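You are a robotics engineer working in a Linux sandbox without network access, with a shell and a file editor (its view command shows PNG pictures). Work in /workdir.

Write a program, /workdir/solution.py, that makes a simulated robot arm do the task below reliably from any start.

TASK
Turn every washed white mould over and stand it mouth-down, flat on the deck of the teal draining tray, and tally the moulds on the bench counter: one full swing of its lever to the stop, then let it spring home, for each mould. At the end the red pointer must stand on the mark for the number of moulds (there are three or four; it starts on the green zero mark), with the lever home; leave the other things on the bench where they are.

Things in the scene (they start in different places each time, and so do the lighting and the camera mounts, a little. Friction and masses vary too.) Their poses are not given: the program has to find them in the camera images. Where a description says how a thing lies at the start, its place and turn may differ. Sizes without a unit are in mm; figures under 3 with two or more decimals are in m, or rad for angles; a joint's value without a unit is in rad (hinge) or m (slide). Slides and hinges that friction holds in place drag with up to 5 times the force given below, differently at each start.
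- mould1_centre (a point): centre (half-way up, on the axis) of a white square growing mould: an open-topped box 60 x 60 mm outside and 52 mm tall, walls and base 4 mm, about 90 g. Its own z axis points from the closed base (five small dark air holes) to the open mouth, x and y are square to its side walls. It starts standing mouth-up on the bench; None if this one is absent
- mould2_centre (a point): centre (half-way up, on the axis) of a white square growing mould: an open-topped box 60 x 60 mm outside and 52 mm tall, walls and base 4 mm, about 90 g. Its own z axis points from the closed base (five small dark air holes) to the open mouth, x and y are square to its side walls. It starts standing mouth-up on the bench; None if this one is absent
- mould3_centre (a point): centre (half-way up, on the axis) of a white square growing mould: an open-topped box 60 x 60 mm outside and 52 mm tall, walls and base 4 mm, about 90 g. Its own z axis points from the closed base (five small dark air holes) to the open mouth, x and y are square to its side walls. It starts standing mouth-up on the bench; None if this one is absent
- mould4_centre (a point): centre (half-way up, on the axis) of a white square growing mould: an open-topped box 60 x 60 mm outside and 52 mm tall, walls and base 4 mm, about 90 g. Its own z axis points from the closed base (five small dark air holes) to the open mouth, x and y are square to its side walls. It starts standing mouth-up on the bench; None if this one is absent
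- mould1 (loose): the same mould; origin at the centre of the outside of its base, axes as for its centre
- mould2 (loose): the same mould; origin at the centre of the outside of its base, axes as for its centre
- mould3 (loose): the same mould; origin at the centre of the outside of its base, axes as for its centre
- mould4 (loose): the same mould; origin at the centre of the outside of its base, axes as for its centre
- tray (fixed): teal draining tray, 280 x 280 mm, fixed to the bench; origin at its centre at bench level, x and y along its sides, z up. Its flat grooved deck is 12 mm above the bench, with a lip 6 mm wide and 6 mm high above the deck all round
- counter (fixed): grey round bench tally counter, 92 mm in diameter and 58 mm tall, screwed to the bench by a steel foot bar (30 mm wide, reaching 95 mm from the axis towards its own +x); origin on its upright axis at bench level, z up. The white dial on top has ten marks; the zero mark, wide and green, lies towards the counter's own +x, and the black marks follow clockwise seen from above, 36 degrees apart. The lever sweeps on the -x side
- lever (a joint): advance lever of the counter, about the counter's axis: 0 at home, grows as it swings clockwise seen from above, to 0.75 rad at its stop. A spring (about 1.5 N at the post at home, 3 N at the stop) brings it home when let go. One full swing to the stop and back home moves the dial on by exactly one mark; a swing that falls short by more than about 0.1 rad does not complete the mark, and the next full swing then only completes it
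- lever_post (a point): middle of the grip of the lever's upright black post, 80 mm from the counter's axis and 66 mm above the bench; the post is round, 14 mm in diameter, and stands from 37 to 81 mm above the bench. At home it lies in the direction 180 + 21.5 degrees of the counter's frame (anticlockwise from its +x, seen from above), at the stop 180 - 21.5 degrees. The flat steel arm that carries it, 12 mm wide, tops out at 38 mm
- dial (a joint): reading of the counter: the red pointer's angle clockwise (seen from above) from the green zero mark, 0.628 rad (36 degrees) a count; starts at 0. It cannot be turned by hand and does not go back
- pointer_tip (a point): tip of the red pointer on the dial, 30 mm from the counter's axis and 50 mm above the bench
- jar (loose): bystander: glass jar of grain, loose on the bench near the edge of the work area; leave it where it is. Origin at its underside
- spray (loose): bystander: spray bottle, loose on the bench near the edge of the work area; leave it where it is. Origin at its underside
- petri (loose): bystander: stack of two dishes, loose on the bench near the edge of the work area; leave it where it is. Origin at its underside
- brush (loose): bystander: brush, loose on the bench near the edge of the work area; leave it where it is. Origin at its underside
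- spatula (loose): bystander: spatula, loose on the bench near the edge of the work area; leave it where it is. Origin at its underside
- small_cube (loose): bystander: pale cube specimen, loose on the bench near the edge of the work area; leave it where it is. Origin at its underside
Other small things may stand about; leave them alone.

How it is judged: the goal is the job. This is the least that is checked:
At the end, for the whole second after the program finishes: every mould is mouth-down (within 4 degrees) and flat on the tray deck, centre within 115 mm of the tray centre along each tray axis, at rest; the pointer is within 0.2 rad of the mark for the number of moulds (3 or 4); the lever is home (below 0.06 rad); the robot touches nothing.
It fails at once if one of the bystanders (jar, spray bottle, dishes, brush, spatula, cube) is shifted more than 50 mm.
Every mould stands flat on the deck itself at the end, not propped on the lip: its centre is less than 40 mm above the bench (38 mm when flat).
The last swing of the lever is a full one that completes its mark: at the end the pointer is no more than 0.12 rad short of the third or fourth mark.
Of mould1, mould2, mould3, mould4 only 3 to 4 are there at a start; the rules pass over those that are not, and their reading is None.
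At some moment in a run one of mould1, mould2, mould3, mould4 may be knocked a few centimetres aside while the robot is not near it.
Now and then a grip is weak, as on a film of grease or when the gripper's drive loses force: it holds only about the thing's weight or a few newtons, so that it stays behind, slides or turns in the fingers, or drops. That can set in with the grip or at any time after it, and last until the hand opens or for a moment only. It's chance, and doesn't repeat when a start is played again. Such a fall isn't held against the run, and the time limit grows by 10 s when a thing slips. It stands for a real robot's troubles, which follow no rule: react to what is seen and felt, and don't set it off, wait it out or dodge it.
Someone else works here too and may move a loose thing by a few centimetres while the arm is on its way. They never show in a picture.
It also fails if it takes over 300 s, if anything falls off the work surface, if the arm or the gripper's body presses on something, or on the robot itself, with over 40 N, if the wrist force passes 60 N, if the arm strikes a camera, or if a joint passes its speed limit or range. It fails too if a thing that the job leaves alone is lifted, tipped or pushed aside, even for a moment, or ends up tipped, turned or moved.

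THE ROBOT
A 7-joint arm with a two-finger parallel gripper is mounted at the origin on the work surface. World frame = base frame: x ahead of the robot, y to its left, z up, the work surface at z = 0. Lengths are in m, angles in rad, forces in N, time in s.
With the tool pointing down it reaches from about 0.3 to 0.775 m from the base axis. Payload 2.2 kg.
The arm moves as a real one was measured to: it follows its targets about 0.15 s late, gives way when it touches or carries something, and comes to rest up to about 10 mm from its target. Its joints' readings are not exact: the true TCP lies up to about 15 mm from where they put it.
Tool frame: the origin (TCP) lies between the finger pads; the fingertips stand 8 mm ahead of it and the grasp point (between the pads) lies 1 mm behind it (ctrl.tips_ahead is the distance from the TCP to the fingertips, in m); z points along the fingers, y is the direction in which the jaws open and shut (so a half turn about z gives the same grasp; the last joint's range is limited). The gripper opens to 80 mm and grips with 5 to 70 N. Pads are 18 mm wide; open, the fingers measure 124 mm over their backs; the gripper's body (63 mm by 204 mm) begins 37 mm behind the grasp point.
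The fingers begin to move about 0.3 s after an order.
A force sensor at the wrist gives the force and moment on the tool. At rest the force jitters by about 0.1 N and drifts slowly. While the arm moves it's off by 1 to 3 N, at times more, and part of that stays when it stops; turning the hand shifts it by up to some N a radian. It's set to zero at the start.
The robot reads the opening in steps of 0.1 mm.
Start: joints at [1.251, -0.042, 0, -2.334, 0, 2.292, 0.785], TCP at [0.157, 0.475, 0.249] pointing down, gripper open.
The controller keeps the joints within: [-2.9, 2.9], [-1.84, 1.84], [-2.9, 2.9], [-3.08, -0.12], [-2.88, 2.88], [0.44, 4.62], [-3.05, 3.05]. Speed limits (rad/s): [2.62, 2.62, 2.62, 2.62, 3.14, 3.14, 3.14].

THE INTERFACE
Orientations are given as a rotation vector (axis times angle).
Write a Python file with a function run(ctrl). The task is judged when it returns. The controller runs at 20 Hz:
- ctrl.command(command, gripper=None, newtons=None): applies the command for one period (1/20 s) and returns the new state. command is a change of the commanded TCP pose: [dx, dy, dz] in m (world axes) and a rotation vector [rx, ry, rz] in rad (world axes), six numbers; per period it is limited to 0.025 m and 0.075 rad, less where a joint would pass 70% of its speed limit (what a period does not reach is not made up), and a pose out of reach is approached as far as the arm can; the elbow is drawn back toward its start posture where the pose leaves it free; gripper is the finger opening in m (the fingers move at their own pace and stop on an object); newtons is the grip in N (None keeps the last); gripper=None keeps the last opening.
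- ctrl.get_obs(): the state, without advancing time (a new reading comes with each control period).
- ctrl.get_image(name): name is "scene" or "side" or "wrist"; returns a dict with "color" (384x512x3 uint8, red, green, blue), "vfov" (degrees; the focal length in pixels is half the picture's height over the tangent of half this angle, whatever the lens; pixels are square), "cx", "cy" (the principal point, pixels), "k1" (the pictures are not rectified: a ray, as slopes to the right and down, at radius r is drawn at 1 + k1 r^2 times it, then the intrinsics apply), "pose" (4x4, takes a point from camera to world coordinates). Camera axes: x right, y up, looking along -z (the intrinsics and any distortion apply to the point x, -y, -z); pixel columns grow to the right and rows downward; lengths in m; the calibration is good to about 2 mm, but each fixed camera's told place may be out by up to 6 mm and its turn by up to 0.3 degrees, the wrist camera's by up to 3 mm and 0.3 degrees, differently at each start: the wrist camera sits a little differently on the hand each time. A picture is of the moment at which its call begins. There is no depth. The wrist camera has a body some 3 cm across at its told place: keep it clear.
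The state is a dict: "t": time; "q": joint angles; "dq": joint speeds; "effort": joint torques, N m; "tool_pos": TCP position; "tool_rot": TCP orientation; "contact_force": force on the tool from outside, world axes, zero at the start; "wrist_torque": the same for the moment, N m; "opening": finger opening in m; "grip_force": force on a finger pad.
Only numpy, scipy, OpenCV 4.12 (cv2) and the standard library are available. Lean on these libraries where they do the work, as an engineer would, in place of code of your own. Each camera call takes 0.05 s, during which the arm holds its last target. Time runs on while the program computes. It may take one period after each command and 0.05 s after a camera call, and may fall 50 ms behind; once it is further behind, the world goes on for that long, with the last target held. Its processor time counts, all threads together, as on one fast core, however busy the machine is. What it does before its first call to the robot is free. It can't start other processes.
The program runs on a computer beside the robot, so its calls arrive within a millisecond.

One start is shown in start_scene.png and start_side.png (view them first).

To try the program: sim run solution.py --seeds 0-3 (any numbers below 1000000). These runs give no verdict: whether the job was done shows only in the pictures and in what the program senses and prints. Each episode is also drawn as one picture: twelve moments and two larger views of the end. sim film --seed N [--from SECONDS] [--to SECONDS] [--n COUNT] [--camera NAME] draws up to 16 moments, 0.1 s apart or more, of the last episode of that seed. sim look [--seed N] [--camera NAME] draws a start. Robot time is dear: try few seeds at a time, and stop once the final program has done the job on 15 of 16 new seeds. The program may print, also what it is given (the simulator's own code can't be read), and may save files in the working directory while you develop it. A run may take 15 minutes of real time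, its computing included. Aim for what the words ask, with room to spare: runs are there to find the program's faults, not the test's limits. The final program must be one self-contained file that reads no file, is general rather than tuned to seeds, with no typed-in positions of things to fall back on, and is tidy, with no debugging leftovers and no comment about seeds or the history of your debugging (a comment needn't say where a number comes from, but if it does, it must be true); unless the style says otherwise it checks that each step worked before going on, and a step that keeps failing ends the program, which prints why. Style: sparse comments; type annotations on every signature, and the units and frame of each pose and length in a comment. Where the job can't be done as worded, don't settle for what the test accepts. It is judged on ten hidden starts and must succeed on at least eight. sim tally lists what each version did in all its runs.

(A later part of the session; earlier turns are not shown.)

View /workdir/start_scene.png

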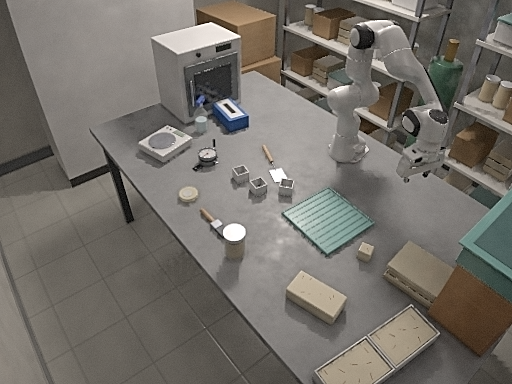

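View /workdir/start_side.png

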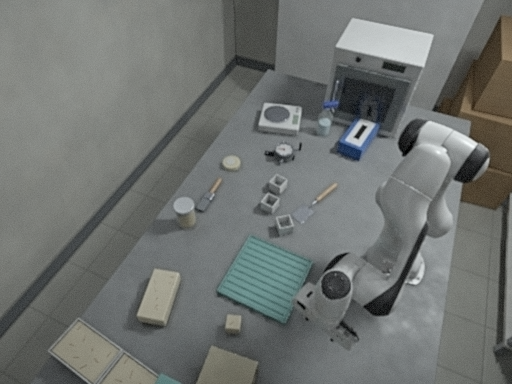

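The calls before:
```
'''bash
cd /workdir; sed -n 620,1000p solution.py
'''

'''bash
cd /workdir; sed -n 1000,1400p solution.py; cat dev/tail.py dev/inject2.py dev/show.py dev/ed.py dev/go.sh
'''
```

```text
    parts, _ = ndimage.label(solid)
    solid &= (np.bincount(parts.ravel()) >= 40)[parts]
    return np.float32((solid * (levels[:, None, None] - 0.003)).max(0))


# ---------------------------------------------------------------- the scene and plans in it

@dataclass
class Grasp:
    index: int  # of the mould
    goal: Array
    tilt: float  # of the hand at the set-down
    offset: Array  # m, TCP from the mould's centre at the set-down, in axes turned to the heading
    rotation: Array  # of the mould at the set-down, in the same axes
    cost: float  # m of clearance that a better choice is worth
    room: float = 0.0  # m of clearance


@dataclass
class Move:
    grasp: Grasp
    set_down: Array  # goal
    result: Array  # pose of the mould afterwards
    merit: float


def grasps_of(index: int, mould: Array, on_tray: bool = False) -> Iterator[Grasp]:
    """Corner grasps that give a mould its next quarter turn, and top grasps that only shift it."""
    rise = int(np.argmax(np.abs(mould[2, :3])))
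    up = mould[:3, rise] * np.sign(mould[2, rise])
    for axis, sign in itertools.product(range(3), (-1, 1)):
        if axis == rise or 2 not in (axis, rise):
            continue
        ahead = sign * mould[:3, axis]
        frame = np.c_[ahead, np.cross(up, ahead), up]
        detour = 0.0 if stance(mould) == DOWN else 0.05 if on_tray else 0.013
        ways = [(tilt, 0.0, 0.0, detour + 0.01 * abs(tilt)) for tilt in (0.0, -0.35, 0.35)]
        if stance(mould) == UP or (stance(mould) == SIDE and sign < 0):
            ways += [(tilt, -QUARTER, MOULD_HALF[axis] - INSET, 0.005 * abs(tilt - np.radians(30)))
                     for tilt in np.radians([20, 25, 30, 35, 42, 48])]
        for tilt, turn, forward, cost in ways:
            offset = np.array([forward, 0, MOULD_HALF[rise] - INSET])
            turned = make_pose((0, 0, 0), (0, turn, 0))[:3, :3]
            goal = make_goals(mould[:3, 3] + frame @ offset, bearing(ahead), tilt - np.arcsin(ahead[2]))
            yield Grasp(index, goal, tilt + turn, turned @ offset, turned @ frame.T @ mould[:3, :3], cost)


class Scene:
    """The tray, the counter, the moulds and the distance to everything else on the bench."""

    VOXEL = 2 * MAP_CELL

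    def __init__(self, tray: Array, counter: Array, moulds: list[Array], heights: Array) -> None:
        self.tray, self.counter, self.moulds = tray, counter, moulds
        self.count = len(moulds)
        # The tray's axes, x the one nearest to a left turn about the base: the wrist leans best along it.
        quarters = np.round((bearing(tray[:, 3]) + QUARTER - bearing(tray[:, 0])) / QUARTER)
        self.deck = tray @ make_pose((0, 0, DECK_Z), (0, 0, quarters * QUARTER))
        self.nudge = 0.0  # m by which the hand may push other moulds aside
        self.tried: list[Array] = []  # goals of the grasps tried since a mould was last set down
        cells = map_points()
        heights = np.where(heights < 0.008, 0, heights)
        heights[box_distance(tray, TRAY_HALF, cells) < 0.010] = 0
        for mould in moulds:
            heights[box_distance(mould, MOULD_HALF + [0, 0, 1], cells) < 0.010] = 0
        heights = cv2.morphologyEx(heights, cv2.MORPH_CLOSE, cv2.getStructuringElement(cv2.MORPH_ELLIPSE, (9, 9)))
        radius = np.linalg.norm(local(counter, cells), axis=-1)
        heights[radius < COUNTER_RADIUS + 0.004] = COUNTER_TOP
        post = np.linalg.norm(cells - on_lever(counter, 0.0, 0.0), axis=-1)
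        heights[post < POST_RADIUS + 0.003] = POST_TOP
        self.heights = cv2.dilate(heights, np.ones((2, 2), np.uint8))[::2, ::2].T
        levels = self.VOXEL * np.arange(64)
        self.free = self.VOXEL * ndimage.distance_transform_edt(levels > self.heights[..., None] + self.VOXEL / 2)

    def floor(self, pose: Array) -> float:
        return DECK_Z * bool(np.abs(local(self.tray, pose[:3, 3])[:2]).max() < TRAY_HALF[0])

    def deck_margin(self, mould: Array) -> Array:
        """Distance (m) from a mould to the tray's lip, negative unless it is wholly inside."""
        return DECK_HALF - np.abs(local(self.tray, footprint(mould))[..., :2]).max(axis=(-1, -2))

    def could_hold(self, mould: Array) -> bool:
        """Whether a mould could rest in this pose: neither sunk into the bench nor inside another thing."""
        lowest = footprint(mould)[:, 2].min()
        cells = np.argwhere(self.heights > lowest + 0.03) * self.VOXEL + MAP_CORNER
        return bool(lowest > -0.005 and (np.linalg.norm(cells - mould[:2, 3], axis=1) < 0.025).sum() < 8)

    def is_done(self, mould: Array) -> bool:
        flat = mould[2, 2] < -np.cos(0.06) and mould[2, 3] < DECK_Z + MOULD_HALF[2] + 0.008
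        return bool(flat and self.deck_margin(mould) > 0.002)

    def mould_gap(self, points: Array, skip: int | None) -> Array:
        gap = np.ones(points.shape[:-1])
        for i, mould in enumerate(self.moulds):
            if i != skip:
                gap = np.minimum(gap, box_distance(mould, MOULD_HALF, points))
        return gap + self.nudge

    def room(self, poses: Array, balls: Array, skip: int | None = None) -> Array:
        """Clearance (m) of balls fixed to each pose, the mould numbered skip aside."""
        points = apply(poses, balls[:, :3])
        voxels = np.moveaxis(points - [*MAP_CORNER, 0], -1, 0) / self.VOXEL
        gap = ndimage.map_coordinates(self.free, voxels, order=1, mode="nearest") - 0.003
        gap = np.minimum(gap, box_distance(self.tray, TRAY_HALF, points))
        return (np.minimum(gap, self.mould_gap(points, skip)) - balls[:, 3]).min(-1)

    def arm_room(self, q: Array, skip: int | None = None) -> Array:
        poses = link_poses(q)
        rooms = [self.room(poses[..., link, :, :], balls, skip) for link, balls in ARM_BALLS.items()]
        to_base = np.linalg.norm(poses[..., 4:, :2, 3], axis=-1).min(-1) - 0.22
        return np.min(rooms + [to_base], axis=0)

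    def reach_room(self, goals: Array, skip: int | None = None) -> Array:
        """Clearance (m) of the arm at each goal, less a margin; negative where it cannot get there."""
        q = np.tile(Q_START, (len(goals), 1))
        q[:, 0] = bearing(goals)
        stops = [make_goals(tcp_pose(q)[:, :3, 3], q[:, 0], 0), raised(goals, 2 * HOVER) * [1, 1, 1, 1, 0],
                 raised(goals, 2 * HOVER), goals]
        route = [np.linspace(a, b, steps + 1)[1:] for a, b, steps in zip(stops, stops[1:], (9, 6, 3))]
        qs, able = predict_joints(q, np.concatenate(route), 0.15)
        return np.where(able, self.arm_room(qs[-1], skip) - 0.01, -1)

    def route(self, q: Array, start: Array, goal: Array, held: int | None) -> Array:
        """Goals, one per period, along a quick route that is clear and keeps the elbow up."""
        balls = HAND if held is None else LOADED_HAND
        end_rooms = self.room(goal_pose(np.array([start, goal])), balls, held)
        options = []
        for upright in (False, True):
            for z in min(start[2], goal[2]) + np.array([0.0, 0.03, 0.06, 0.1, 0.15, 0.22]):
                first, last = (raised(end, max(z - end[2], 0)) for end in (start, goal))
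                across = [first, last]
                if upright:  # a hand that leans back while it turns would pass the wrist's singularity
                    across[1:1] = [np.r_[0.75 * a[:3] + 0.25 * b[:3], a[3], max(a[4], 0.1)]
                                   for a, b in ((first, last), (last, first))]
                route = blend([start, *across, goal])
                rooms = self.room(goal_pose(route), balls, held)
                if rooms.min() < min(0.015, end_rooms.min() - 0.004):
                    continue
                qs, able = predict_joints(q, route, 0.03, slack=0.12)
                if not able or self.arm_room(qs, held).min() < 0.012:
                    continue
                wanted = [room - 0.003 + 0.2 * np.linalg.norm((route - end) * [1, 1, 1, 0.15, 0.15], axis=1)
                          for end, room in zip((start, goal), end_rooms)]
                lack = max(0, (np.min(wanted, 0).clip(max=0.035) - rooms).max())
                route = ease(route, qs)
                options.append((len(route) * PERIOD + 3 * np.abs(qs[:, 2]).max() + 300 * lack, route))
                if lack == 0:
                    break
        if not options:
            raise Setback("there is no clear route")
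        return min(options, key=lambda option: option[0])[1]

    def lookout(self, xy: Array, height: float, heading: float) -> Array:
        """A goal at height from which the camera looks down on x, y, turned little from heading."""
        headings = bearing(xy) + np.array([np.clip(heading - bearing(xy), -0.8, 2.0), 1.4, 0.7])
        spot = xy * np.clip(np.hypot(*xy), 0.42, 0.68) / np.hypot(*xy)
        places = spot - 0.04 * np.c_[np.cos(headings), np.sin(headings)]
        goals = make_goals(np.c_[places, np.full(3, height)], headings, -0.3)
        return next((goal for goal, room in zip(goals, self.reach_room(goals)) if room > 0), goals[-1])

    def astray(self, mould: Array) -> float:
        """Distance (m) from a mould to the nearest slot."""
        return float(np.linalg.norm(local(self.deck, mould[:3, 3])[:2] - SLOTS, axis=1).min())

    def spots(self, grasp: Grasp) -> tuple[Array, Array]:
        """Frames over the deck (x along the heading) for a mould's centre, and their costs (m)."""
        grid = np.array(list(itertools.product(np.linspace(-0.08, 0.08, 9), np.linspace(-0.08, 0.08, 9),
                                               np.arange(-6, 6) * np.pi / 6)))
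        if stance(grasp.rotation) == DOWN:
            astray = np.linalg.norm(grid[:, None, :2] - SLOTS, axis=-1)
            costs = (0.12 * astray + 0.007 * (SLOTS[:, 0] < 0)).min(1) + 0.004 * np.abs(np.sin(2 * grid[:, 2]))
        else:
            costs = 0.03 * np.linalg.norm(grid[:, :2], axis=1)
        costs += 0.002 * np.abs(grid[:, 2])
        centres = apply(self.deck, np.c_[grid[:, :2], np.full(len(grid), np.abs(grasp.rotation[2]) @ MOULD_HALF)])
        return goal_pose(make_goals(centres, bearing(self.deck[:, 0]) + grid[:, 2], 0)) @ END_FOR_END, costs

    def best_move(self, grasp: Grasp) -> Move | None:
        frames, costs = self.spots(grasp)
        results = frames.copy()
        results[:, :3, :3] = frames[:, :3, :3] @ grasp.rotation
        gaps = np.minimum(self.deck_margin(results), self.mould_gap(footprint(results), grasp.index).min(-1))
        frames, costs, results, gaps = (a[gaps > 0.008] for a in (frames, costs, results, gaps))
        visits = [make_goals(apply(frames, grasp.offset[None])[:, 0], bearing(frames[..., 0]), grasp.tilt)]
        if stance(grasp.rotation) != DOWN:
            regrasp = frames[:, :3, 0] if stance(grasp.rotation) == UP else -results[:, :3, 2]
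            corner = frames[:, :3, 3] + 0.013 * (regrasp + [0, 0, 1])
            visits.append(make_goals(corner, bearing(regrasp), np.radians(25)))
        rooms = np.min([self.room(goal_pose(goals), HAND, grasp.index) for goals in visits] + [gaps], axis=0)
        rooms = np.minimum(rooms, AMPLE)
        ranked = [i for i in np.argsort(costs - rooms) if rooms[i] > LEAST]
        for batch in (ranked[i:i + 40] for i in range(0, min(len(ranked), 240), 40)):
            arm = self.reach_room(np.vstack([goals[batch] for goals in visits]), grasp.index)
            room = np.minimum(rooms[batch], arm.reshape(len(visits), -1).min(0))
            if room.max() > LEAST:
                merits = np.where(room > LEAST, room - costs[batch], -1) + grasp.room - grasp.cost
                i = batch[merits.argmax()]
                return Move(grasp, visits[0][i], results[i], merits.max())
        return None

    def plan_move(self, indices: list[int]) -> Move | None:
        """The pick and set-down, among these moulds, with the most room."""
        grasps = []
        for index in indices:
            options = list(grasps_of(index, self.moulds[index], self.floor(self.moulds[index]) > 0))
            goals = np.array([grasp.goal for grasp in options])
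            rooms = np.minimum(self.room(goal_pose(goals), HAND, index), self.reach_room(goals, index))
            for grasp, room in zip(options, rooms):
                grasp.room = min(room, AMPLE)
                swivel = abs(grasp.goal[3] - bearing(self.tray[:, 3]) - QUARTER)
                grasp.cost += 0.015 * apart(self.moulds[index], self.tray) + 0.001 * swivel
                grasp.cost += 0.01 * sum(np.abs(grasp.goal - goal).max() < 0.02 for goal in self.tried)
            grasps += [grasp for grasp in options if grasp.room > LEAST]
        best, kinds = None, set()
        for grasp in sorted(grasps, key=lambda g: g.cost - g.room):
            kind = (grasp.index, round(grasp.tilt, 2), round(grasp.rotation[0, 2]))
            if kind in kinds:
                continue
            if best and (len(kinds) >= 8 or grasp.room - grasp.cost + AMPLE < best.merit + 0.001):
                break
            kinds.add(kind)
            move = self.best_move(grasp)
            if move and (best is None or move.merit > best.merit):
                best = move
        return best


# ---------------------------------------------------------------- motion

class Arm:
    """Makes the true TCP track goals, whatever the sag and the offsets in the joint readings."""

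    LAG = 3  # periods

    def __init__(self, ctrl: Any) -> None:
        self.ctrl = ctrl
        self.state = ctrl.get_obs()
        self.calibration = Calibration(np.zeros(7), np.eye(4))
        pose = self.pose()
        self.goal = make_goals(pose[:3, 3], bearing(pose[:, 0]), 0)
        self.sent = deque([goal_pose(self.goal)] * (self.LAG + 1), maxlen=self.LAG + 1)
        self.drive = np.zeros(7)  # which way each joint last moved, -1 to 1
        self.lead = np.zeros(6)  # m, rad by which the command leads the goal to overcome stiction
        self.holding = False

    def pose(self) -> Array:
        return tcp_pose(self.state["q"] + self.calibration.joints)

    def force(self) -> Array:
        return np.array(self.state["contact_force"])

    def step(self, goal: Array, trim: float = 0.2, opening: float | None = None) -> None:
        """One period towards a goal; trim is the share of the position error that is corrected."""
        target, jac = goal_pose(goal), jacobian(link_poses(self.state["q"]))
        change = pose_error(target, self.sent[-1])
        self.drive = np.clip(self.drive + np.clip(joint_change(jac, change) / 0.003, -0.6, 0.6), -1, 1)
        lead = jac @ (Q_STICTION * self.drive)
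        error = pose_error((self.sent[0] + self.sent[1]) / 2, self.pose())
        if np.linalg.norm(error[:3]) > 0.06:
            raise GiveUp("the arm does not follow its commands")
        pace = np.linalg.norm(pose_error(target, self.sent[0]) * [1, 1, 1, 0.2, 0.2, 0.2])
        correction = np.r_[error[:3].clip(-0.012, 0.012), 0.4 * error[3:].clip(-0.04, 0.04)]
        change += lead - self.lead + trim * correction / (1 + (pace / 0.025) ** 2)
        self.state, self.lead = self.ctrl.command(change, opening, GRIP), lead
        self.sent.append(target)
        self.goal = goal
        if self.holding and self.state["opening"] < 2 * MOULD_HALF[0] - 0.012:
            self.holding = False
            raise Setback("the mould slipped out of the fingers")

    def follow(self, route: Array, limit: float = 18.0) -> None:
        """Run along a route, and stop if the force on the tool changes by more than limit."""
        start = self.force()
        for goal in route:
            self.step(goal)
            if np.linalg.norm(self.force() - start) > limit:
                self.back_off()
                raise Setback("the hand ran into something")

    def back_off(self) -> None:
        """Take back the travel that has been ordered but not yet made."""
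        error = pose_error(self.pose(), self.sent[-1])
        self.step(self.goal + [*error[:3], 0, 0], trim=0)

    def settle(self, periods: int = 12) -> None:
        for i in range(periods):
            self.step(self.goal)
            error = np.abs(pose_error(self.sent[-1], self.pose()))
            if i >= self.LAG and error[:3].max() < 0.001 and error[3:].max() < 0.015:
                break

    def lift(self, height: float) -> None:
        self.follow(blend([self.goal, raised(self.goal, height)], 0.55), limit=40.0)

    def set_fingers(self, opening: float) -> float:
        """Move the fingers until they stop, and return the opening (m)."""
        recent: deque[float] = deque(maxlen=3)
        for i in range(40):
            self.step(self.goal, trim=0, opening=opening)
            recent.append(self.state["opening"])
            if i >= 9 and np.ptp(recent) < 0.0008:
                break
        return recent[-1]

    def feel(self, path: Callable[[float], Array], length: float, speed: float, limit: float,
             near: float = np.inf) -> float | None:
        """Creep along path(distance in m), at half speed from near on, until the force changes by limit.

        Returns how far the goal had got by then, or None if nothing was felt.
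        """
        start, distance = self.force(), 0.0
        while distance < length + self.LAG * speed * PERIOD:
            self.step(path(min(distance, length)), trim=0.15)
            if np.linalg.norm(self.force() - start) > limit:
                return min(distance, length)
            distance += speed * PERIOD * (1 if distance < near else 0.5)
        return None

    def shoot(self) -> Shot:
        self.state = self.ctrl.get_obs()
        return Shot(self.ctrl.get_image("wrist"), np.array(self.state["q"]))

    def look(self) -> View:
        return View(self.shoot(), self.calibration)


# ---------------------------------------------------------------- the job

def survey_goals(height: float) -> list[Array]:
    """Three arcs to and fro over the work area: a near, a far and a middle one."""
    arcs = [(0.37, turn, -0.2) for turn in (0.9, 0.0, -0.95)]
    arcs += [(0.66, turn, -0.5) for turn in (-0.82, -0.3, 0.22, 0.75)]
    arcs += [(0.42, turn, -0.6) for turn in (1.0, 0.3, -0.4, -1.05)]
    return [make_goals(np.array([radius * np.cos(turn), radius * np.sin(turn), height]), 0.5 * turn, tilt)
            for radius, turn, tilt in arcs]


def sweep(arm: Arm, height: float) -> list[Shot]:
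    shots = []
    for leg, goal in enumerate(survey_goals(height)):
        route = blend([arm.goal, goal], 0.9)
        route = ease(route, predict_joints(arm.state["q"], route, 0.03)[0])
        for part in np.array_split(route, 3 if np.linalg.norm(goal[:3] - arm.goal[:3]) > 0.2 else 1):
            if leg > 0:
                shots.append(arm.shoot())
            arm.follow(part)
    arm.settle(7)
    return shots + [arm.shoot()]


def map_scene(shots: list[Shot]) -> tuple[Calibration, Scene]:
    views = [View(shot, Calibration(np.zeros(7), np.eye(4))) for shot in shots]
    groups = sight_upright_moulds(views)
    if len(groups) not in (3, 4):
        raise Setback(f"{len(groups)} moulds were found, not three or four")
    calibration, misfit = calibrate(groups)
    if misfit > 0.6:
        raise Setback(f"the views disagree by {misfit:.1f} pixels")
    for view in views:
        view.recalibrate(calibration)
    moulds = []
    for group in groups:
        view, mould = min(group, key=lambda seen: np.linalg.norm(seen[0].eye - seen[1][:3, 3]))
        guess = make_pose((*mould[:2, 3], MOULD_HALF[2]), (0, 0, bearing(mould[:, 0])))
        moulds.append(fit_mould(view, guess, (0.015, 0.01) + COARSE + FINE))
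    tray, counter = find_tray(views), find_counter(views)
    boxes = [(mould, MOULD_HALF) for mould in moulds] + [(tray @ make_pose((0, 0, 0.009)), TRAY_HALF * [1, 1, 0.5])]
    coverage = sum(view.plan(view.clear, MAP_CORNER, 0.03, MAP_CELL, MAP_SIZE) for view in views)
    for view, (pose, half) in itertools.product(views, boxes):
        view.ignore(apply(pose, OUTLINE * (half + [0.005, 0.005, 0.002])))
    heights = np.maximum(height_map(views), np.float32(UNSEEN_HEIGHT) * (coverage < 4.5))
    return calibration, Scene(tray, counter, moulds, heights)


def survey(arm: Arm) -> Scene:
    for height in (0.42, 0.38, 0.44):
        try:
            arm.calibration, scene = map_scene(sweep(arm, height))
            return scene
        except Setback as setback:
            print(f"survey: {setback}")
```

```text
            print(f"survey: {setback}")
    raise GiveUp("the survey keeps failing")


class Job:
    def __init__(self, arm: Arm, scene: Scene) -> None:
        self.arm, self.scene = arm, scene
        self.held: Grasp | None = None
        self.doubts = 0  # close looks in a row that did not bear out the look from above

    def travel(self, goal: Array) -> None:
        arm = self.arm
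        arm.follow(self.scene.route(arm.state["q"], arm.goal, goal, self.held and self.held.index))
        arm.settle(7)

    def look_down(self, xy: Array, height: float) -> View:
        self.travel(self.scene.lookout(xy, height, self.arm.goal[3]))
        return self.arm.look()

    def detect(self, view: View) -> list[tuple[float, Array]]:
        """Scores and poses of the moulds in a picture taken from above, whichever way up they are."""
        found = []
        for square in bright_squares(view, 0.062)[:9]:
            turns = [(0, 0, 0), (QUARTER, 0, 0), (0, QUARTER, 0)]
            guesses = [seat(view, square, turn, self.scene.floor(square)) for turn in turns]
            for old, guess in itertools.product(self.scene.moulds, guesses[1:]):
                if apart(old, guess) < 0.04 and old[:3, 2] @ guess[:3, 2] < -0.7:
                    guess[:] = guess @ END_FOR_END
            score, mould = best_fit(view, guesses)
            if 0.4 < score < 0.85:
                propped_score, propped = best_fit(view, guesses, tilt_spread=0.15)
                if propped_score > score + 0.08:
                    score, mould = propped_score - 0.04, propped
            if score > 0.8 and view.sees(footprint(mould)).mean() > 0.85 and self.scene.could_hold(mould):
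                found.append((score, mould))
        return found

    def find_moulds(self, first: Array | None = None) -> None:
        """Find every mould afresh: look at first (x, y) and the tray, then where they were, then all over."""
        scene, found, viewed = self.scene, [], []
        places = [scene.tray[:2, 3]] if first is None else [first, scene.tray[:2, 3]]
        unseen = sorted(scene.moulds, key=lambda mould: apart(mould, scene.tray))
        elsewhere = [radius * np.array([np.cos(turn), np.sin(turn)])
                     for radius in (0.44, 0.65) for turn in (-0.55, -0.2, 0.15, 0.5, 0.85)]
        while sum(score > 0.88 for score, _ in found) < scene.count:
            unseen = [old for old in unseen if all(apart(old, new) > 0.05 for _, new in found)]
            if places:
                xy = places.pop(0)
            elif unseen:
                nearest = unseen.pop(0)
                xy = np.mean([m[:2, 3] for m in [nearest] + unseen if apart(m, nearest) < 0.22], axis=0)
            elif len(found) >= scene.count:
                break
            elif elsewhere:
                xy = elsewhere.pop(np.linalg.norm(np.array(elsewhere) - self.arm.goal[:2], axis=1).argmin())
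            else:
                raise Setback(f"only {len(found)} of the {scene.count} moulds can be found")
            if any(np.hypot(*(xy - other)) < 0.04 for other in viewed):
                continue
            viewed.append(xy)
            ranked = sorted(found + self.detect(self.look_down(xy, 0.30)), key=lambda fit: -fit[0])
            found = []
            for score, mould in ranked:
                if all(apart(mould, other) > 0.045 for _, other in found):
                    found.append((score, mould))
        scene.moulds = [mould for _, mould in found[:scene.count]]

    def plan(self) -> Move:
        """The next move: moulds already on the tray go first, and others are nudged only as a last resort."""
        scene = self.scene
        waiting = [i for i, mould in enumerate(scene.moulds) if not scene.is_done(mould)]
        begun = [i for i in waiting if scene.floor(scene.moulds[i]) > 0]
        astray = [i for i, mould in enumerate(scene.moulds) if i not in waiting and scene.astray(mould) > 0.025]
        for nudge in (0.0, 0.006):
            scene.nudge = nudge
            move = scene.plan_move(begun) or scene.plan_move([i for i in waiting if i not in begun])
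            idle = move is None or (move.grasp.index in begun
                                    and DOWN != stance(move.result) == stance(scene.moulds[move.grasp.index]))
            if idle and (tidy := scene.plan_move(astray)) and scene.astray(tidy.result) < 0.022:
                return tidy
            if move:
                return move
        raise Setback("no mould can be gripped and set down with room to spare")

    def aim(self, move: Move) -> Grasp | None:
        """Check the mould from just above it; return the corrected grasp, or None if a new plan is needed."""
        scene, index = self.scene, move.grasp.index
        self.travel(raised(move.grasp.goal, HOVER))
        view, expected = self.arm.look(), scene.moulds[index]
        propped = np.abs(expected[2, :3]).max() < np.cos(0.03)
        guesses = [make_pose((x, y, 0)) @ expected for x, y in itertools.product((0, -0.005, 0.005), repeat=2)]
        score, mould = best_fit(view, guesses, 0.1 if propped else 1e-5)
        if score < max(0.66 - 0.08 * self.doubts, 0.5):
            self.doubts += 1
            raise Setback("the mould is not where it was")
        self.doubts = 0
        scene.moulds[index] = mould
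        if mould[:3, 2] @ expected[:3, 2] < 0.9:
            return None
        grasp = min(grasps_of(index, mould), key=lambda g: np.linalg.norm(g.goal - move.grasp.goal))
        if np.abs(grasp.goal - move.grasp.goal)[3:].max() > 0.2:
            return None
        return grasp if scene.room(goal_pose(grasp.goal), HAND, index) > 0 else None

    def pick(self, grasp: Grasp) -> None:
        arm = self.arm
        arm.follow(blend([arm.goal, raised(grasp.goal, 0.036)], 0.6))
        arm.settle(8)
        if arm.feel(lambda depth: raised(grasp.goal, 0.036 - depth), 0.036, 0.04, 7.0) is not None:
            raise Setback("a finger landed on something")
        arm.settle(6)
        if abs(arm.set_fingers(0.0) - 2 * MOULD_HALF[0]) > 0.004:
            raise Setback("the fingers did not close on the mould's sides")
        arm.holding, self.held = True, grasp
        arm.lift(HOVER + 0.03)

    def put(self, move: Move) -> None:
        arm = self.arm
        high, low = 0.07, 0.028  # m above the set-down: clear of another mould, and of a swing in the grip
        self.travel(raised(move.set_down, high))
        if arm.feel(lambda depth: raised(move.set_down, high - depth), high - low, 0.05, 6.0) is not None:
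            arm.back_off()
            raise Setback("something is in the way on the tray")
        arm.settle(4)
        touch = arm.feel(lambda depth: raised(move.set_down, low - depth), low + 0.015, 0.03, 4.0, low - 0.006)
        error = arm.pose()[2, 3] - move.set_down[2]
        arm.holding = False
        arm.back_off()
        arm.set_fingers(OPEN)
        self.held = None
        self.scene.moulds[move.grasp.index] = move.result
        self.scene.tried.clear()
        arm.lift(HOVER + 0.01)
        if touch is None or abs(error) > 0.008:
            raise Setback(f"the mould did not meet the deck as expected ({1000 * error:+.0f} mm)")

    def recover(self) -> None:
        """Put back a mould that is still held, rise clear and find the moulds again."""
        arm = self.arm
        if arm.holding:
            arm.lift(max(0.15 - arm.goal[2], 0.0))
            above = raised(self.held.goal, HOVER)
            self.travel(above)
            arm.holding = False
            arm.feel(lambda depth: raised(above, -depth), HOVER + 0.005, 0.03, 4.0, HOVER - 0.006)
            arm.back_off()
        if self.held is not None:
            self.scene.moulds[self.held.index][:2, 3] = arm.goal[:2]
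            self.held = None
        arm.set_fingers(OPEN)
        arm.lift(max(0.18 - arm.goal[2], 0.0))
        self.find_moulds(arm.goal[:2])

    def turn_moulds(self) -> None:
        """Work until a fresh look shows every mould mouth-down on the deck."""
        setbacks, shaken = 0, False
        while shaken or not all(map(self.scene.is_done, self.scene.moulds)):
            try:
                if shaken:
                    self.recover()
                    shaken = False
                    continue
                move = self.plan()
                self.scene.tried.append(move.grasp.goal)
                grasp = self.aim(move)
                if grasp is None:
                    setbacks += 1
                else:
                    self.pick(grasp)
                    self.put(move)
                    if stance(move.result) == DOWN:
                        setbacks = 0
                        self.find_moulds()
            except Setback as setback:
                print(f"{self.arm.state['t']:.0f} s: {setback}")
                setbacks, shaken = setbacks + 1, True
            if setbacks > 7 or self.arm.state["t"] > 320:
                raise GiveUp("turning the moulds keeps failing")

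    def read_dial(self) -> float:
        """The pointer's angle, clockwise from the zero mark."""
        counter = self.scene.counter
        for height in (0.17, 0.22, 0.27):
            pointer = find_pointer(self.look_down(counter[:2, 3], height), counter[:2, 3])
            if pointer is not None:
                return float(wrap(bearing(counter[:, 0]) - bearing(pointer[:, 0]), 3 * MARK))
        raise GiveUp("the counter's pointer cannot be read")

    def lever_stroke(self) -> tuple[Callable[[float], Array], float]:
        """Goals that push the post with the shut fingers, by distance (m) along its arc, and the run-up (m)."""
        scene, body = self.scene, HAND[HAND[:, 2] < -0.03]
        run_up, options = 0.012, []
        for quarter, turning in itertools.product(range(4), (1.0, 0.3)):
            def stroke(distance: float, quarter: int = quarter, turning: float = turning) -> Array:
                angle = (distance - run_up) / POST_ORBIT
                post = on_lever(scene.counter, angle, 0.066)
                behind = bearing(post - scene.counter[:3, 3]) + QUARTER
                post += (POST_RADIUS + (0.015, 0.009)[quarter % 2]) * np.array([np.cos(behind), np.sin(behind), 0])
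                middle = wrap(bearing(scene.counter[:, 0]) + quarter * QUARTER, bearing(post) + Q_START[6])
                return np.r_[post, middle - turning * (angle - LEVER_SWING / 2), 0]

            goals = np.array([stroke(d) for d in np.linspace(0, 2 * run_up + POST_ORBIT * LEVER_SWING, 7)])
            room = min(scene.room(goal_pose(goals), body).min(), scene.reach_room(goals).min())
            options.append((min(room, AMPLE) - 0.002 * (quarter != 1) + 0.001 * turning, stroke))
        merit, stroke = max(options, key=lambda option: option[0])
        if merit < LEAST:
            raise GiveUp("there is no room to work the lever")
        return stroke, run_up

    def swing_lever(self, stroke: Callable[[float], Array], run_up: float, swings: int) -> None:
        """Push the post until the stop is felt, then back away so that the spring takes it home."""
        arm = self.arm
        self.travel(raised(stroke(0), HOVER))
        arm.set_fingers(0.0)
        if arm.feel(lambda depth: raised(stroke(0), HOVER - depth), HOVER, 0.04, 7.0) is not None:
            raise Setback("the fingers landed on the counter")
        full = run_up + POST_ORBIT * LEVER_SWING
        most = full + 0.03  # the arm gives way at the stop
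        for _ in range(swings):
            arm.settle(10)
            stop = arm.feel(stroke, most, 0.04, 12.0)
            back = (1 + np.cos(np.linspace(0, np.pi, 30))) / 2 * (most if stop is None else stop)
            arm.follow(np.array([stroke(distance) for distance in back]), limit=30.0)
            if stop is None or stop < full - 0.006:
                raise Setback("the lever's stop was not felt where it should be")
        arm.settle(10)

    def tally(self) -> None:
        """Swing the lever until the dial shows the number of moulds."""
        stroke, run_up = self.lever_stroke()
        reading, setbacks = self.read_dial(), 0
        while (swings := int(np.ceil(self.scene.count - (reading + 0.09) / MARK))) > 0:
            try:
                self.swing_lever(stroke, run_up, swings)
            except Setback as setback:
                print(f"{self.arm.state['t']:.0f} s: {setback}")
            self.arm.lift(HOVER)
            self.arm.set_fingers(OPEN)
            before, reading = reading, self.read_dial()
            setbacks += reading < before + MARK / 2
            if setbacks > 3:
                raise GiveUp("the counter does not advance")
        if reading > self.scene.count * MARK + 0.2:
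            raise GiveUp("the counter has gone too far")
        print(f"the dial reads {reading / MARK:.2f}")


def run(ctrl: Any) -> None:
    cv2.setNumThreads(1)
    arm = Arm(ctrl)
    try:
        arm.step(arm.goal, opening=OPEN)
        job = Job(arm, survey(arm))
        job.turn_moulds()
        job.tally()
        job.find_moulds()
        job.turn_moulds()
        print(f"{job.scene.count} moulds are mouth-down on the tray and tallied")
    except (GiveUp, Setback) as reason:
        print(f"stopped: {reason}")

# ======== dev wrapper
import pickle, time, traceback
np.set_printoptions(precision=3,suppress=True,linewidth=170)
class Rec:
    def __init__(s,c): s.c=c;s.log=[];s.imgs=[];s.arm=None
    def get_obs(s): return s.c.get_obs()
    def command(s,d,g=None,n=None):
        o=s.c.command(d,g,n); s.log.append(dict(o,goal=s.arm.goal.copy())); return o
    def get_image(s,n):
        o=s.c.get_obs();im=s.c.get_image(n); s.imgs.append((dict(im),dict(o))); return im
def _trace(cls,name,fmt=None):
    f=getattr(cls,name)
    def g(self,*a,**k):
        t=time.process_time();r=f(self,*a,**k)
        print(f"[{REC.arm.state['t']:.1f}] {name}",fmt(self,a,r) if fmt else '',f'cpu {time.process_time()-t:.2f}');return r
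    setattr(cls,name,g)
_ai=Arm.__init__
def _i(s,c): _ai(s,c); REC.arm=s
Arm.__init__=_i
_ji=Job.__init__
def _j(s,a,sc):
    _ji(s,a,sc); REC.scene0=dict(tray=sc.tray,counter=sc.counter,moulds=list(sc.moulds),cal=(a.calibration.joints,a.calibration.mount))
    print('cal',a.calibration.joints*1e3,a.calibration.mount[:3,3]*1e3,'tray',sc.tray[:2,3],'counter',sc.counter[:2,3],[m[:3,3] for m in sc.moulds])
Job.__init__=_j
def _m(m): return f"{stance(m)}@{(m[:3,3]*1e3).round()} t{np.degrees(np.arccos(min(1,np.abs(m[2,:3]).max()))):.0f}"
_trace(Job,'plan',lambda s,a,r:f"m{r.grasp.index} {r.grasp.goal} room {r.grasp.room*1e3:.0f} -> {r.set_down} merit {r.merit*1e3:.0f}")
_trace(Job,'aim',lambda s,a,r:f"{None if r is None else (r.goal-a[0].grasp.goal)*1e3} sc {mould_score(View(Shot(REC.imgs[-1][0],REC.imgs[-1][1]['q']),s.arm.calibration),s.scene.moulds[a[0].grasp.index]):.2f}")
_trace(Job,'detect',lambda s,a,r:[f"{x:.2f} {_m(m)}" for x,m in r])
_trace(Job,'read_dial',lambda s,a,r:r/MARK)
_f=Arm.feel
def _feel(s,p,L,v,lim,*a):
    r=_f(s,p,L,v,lim,*a)
    if r is not None or lim!=7: print(f"[{s.state['t']:.1f}]  feel",r,L,s.force(),'err',pose_error(s.sent[-1],s.pose())*1e3,'grip',round(s.state['grip_force'],1),s.state['opening'])
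    return r
Arm.feel=_feel
_run=run
def run(ctrl):
    global REC
    REC=Rec(ctrl);REC.scene0=None
    try:_run(REC)
    except Exception: print(traceback.format_exc())
    f=f'/workdir/dev/r_{int(time.time()*100)%100000000}.pkl';print(f)
    pickle.dump((REC.log,REC.imgs,REC.scene0),open(f,'wb'))

# ======== fault injection
import random
_cmd=Rec.command
def _c(s,d,g=None,n=None):
    if not hasattr(s,'k'): s.k=0;s.h=0;s.rng=random.Random(time.time());s.pick=s.rng.sample(range(3,8),2)
    if s.arm.holding:
        if s.h==0:
            s.k+=1;s.ev=(s.rng.choice([.0597,.0598,.05985]),s.rng.randint(25,90)) if s.k in s.pick else None
        s.h+=1
        if s.ev:
            w,at=s.ev
            if s.h==at: print(f"[{s.arm.state['t']:.1f}] INJECT",w,s.arm.goal)
            if at<=s.h<at+10: g=w;n=5
            elif s.h>=at+10: g=0.0
            if s.h==at+12:print('   grip',s.arm.state['grip_force'],s.arm.state['opening'])
    else: s.h=0
    return _cmd(s,d,g,n)
Rec.command=_c
_put=Job.put
def _p(s,mv):
    s.n=getattr(s,'n',0)+1
    if s.n==2:
        u=random.uniform(.112,.15);dx=u-local(s.scene.deck,mv.result[:3,3])[0];mv.set_down=mv.set_down+np.r_[s.scene.deck[:3,0]*dx,0,0];mv.result=make_pose(s.scene.deck[:3,0]*dx)@mv.result;print('INJECT lip',u)
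    return _put(s,mv)
Job.put=_p
import sys;sys.path.insert(0,'.')
from solution import *
import pickle
def load(f):
    log,imgs,s0=pickle.load(open(f,'rb'));return log,imgs,s0,Calibration(*s0['cal'])
def at(imgs,t): return min(imgs,key=lambda i:abs(i[1]['t']-t))
def draw(v,ms):
    im=cv2.resize(np.uint8(v.rgb[...,::-1]),None,fx=1.5,fy=1.5,interpolation=cv2.INTER_CUBIC)
    for m in ms:
        f=match_edges(v,m,1.5)
        for p,s,k,ok in zip(f.pixels,f.support,f.kinds,f.seen):
            if ok:cv2.circle(im,tuple(np.int32(p*1.5+.75)),2,(255*int(k==HOLE),int(255*s),int(255*(1-s))),-1)
    return im
def grid(ims,n=2):
    while len(ims)%n:ims.append(ims[0]*0)
    cv2.imwrite('dev/m.png',np.vstack([np.hstack(ims[i:i+n]) for i in range(0,len(ims),n)]))
class Ed:
    def __init__(s): s.s=open('/workdir/solution.py').read()
    def rep(s,a,b):
        assert s.s.count(a)==1,(s.s.count(a),a)
        s.s=s.s.replace(a,b)
    def between(s,a,b,new):
        i=s.s.index(a);j=s.s.index(b,i);s.s=s.s[:i]+new+s.s[j:]
    def save(s): open('/workdir/solution.py','w').write(s.s)
cd /workdir; cat solution.py dev/tail.py > dev/run.py; sim run dev/run.py --seeds $1
```

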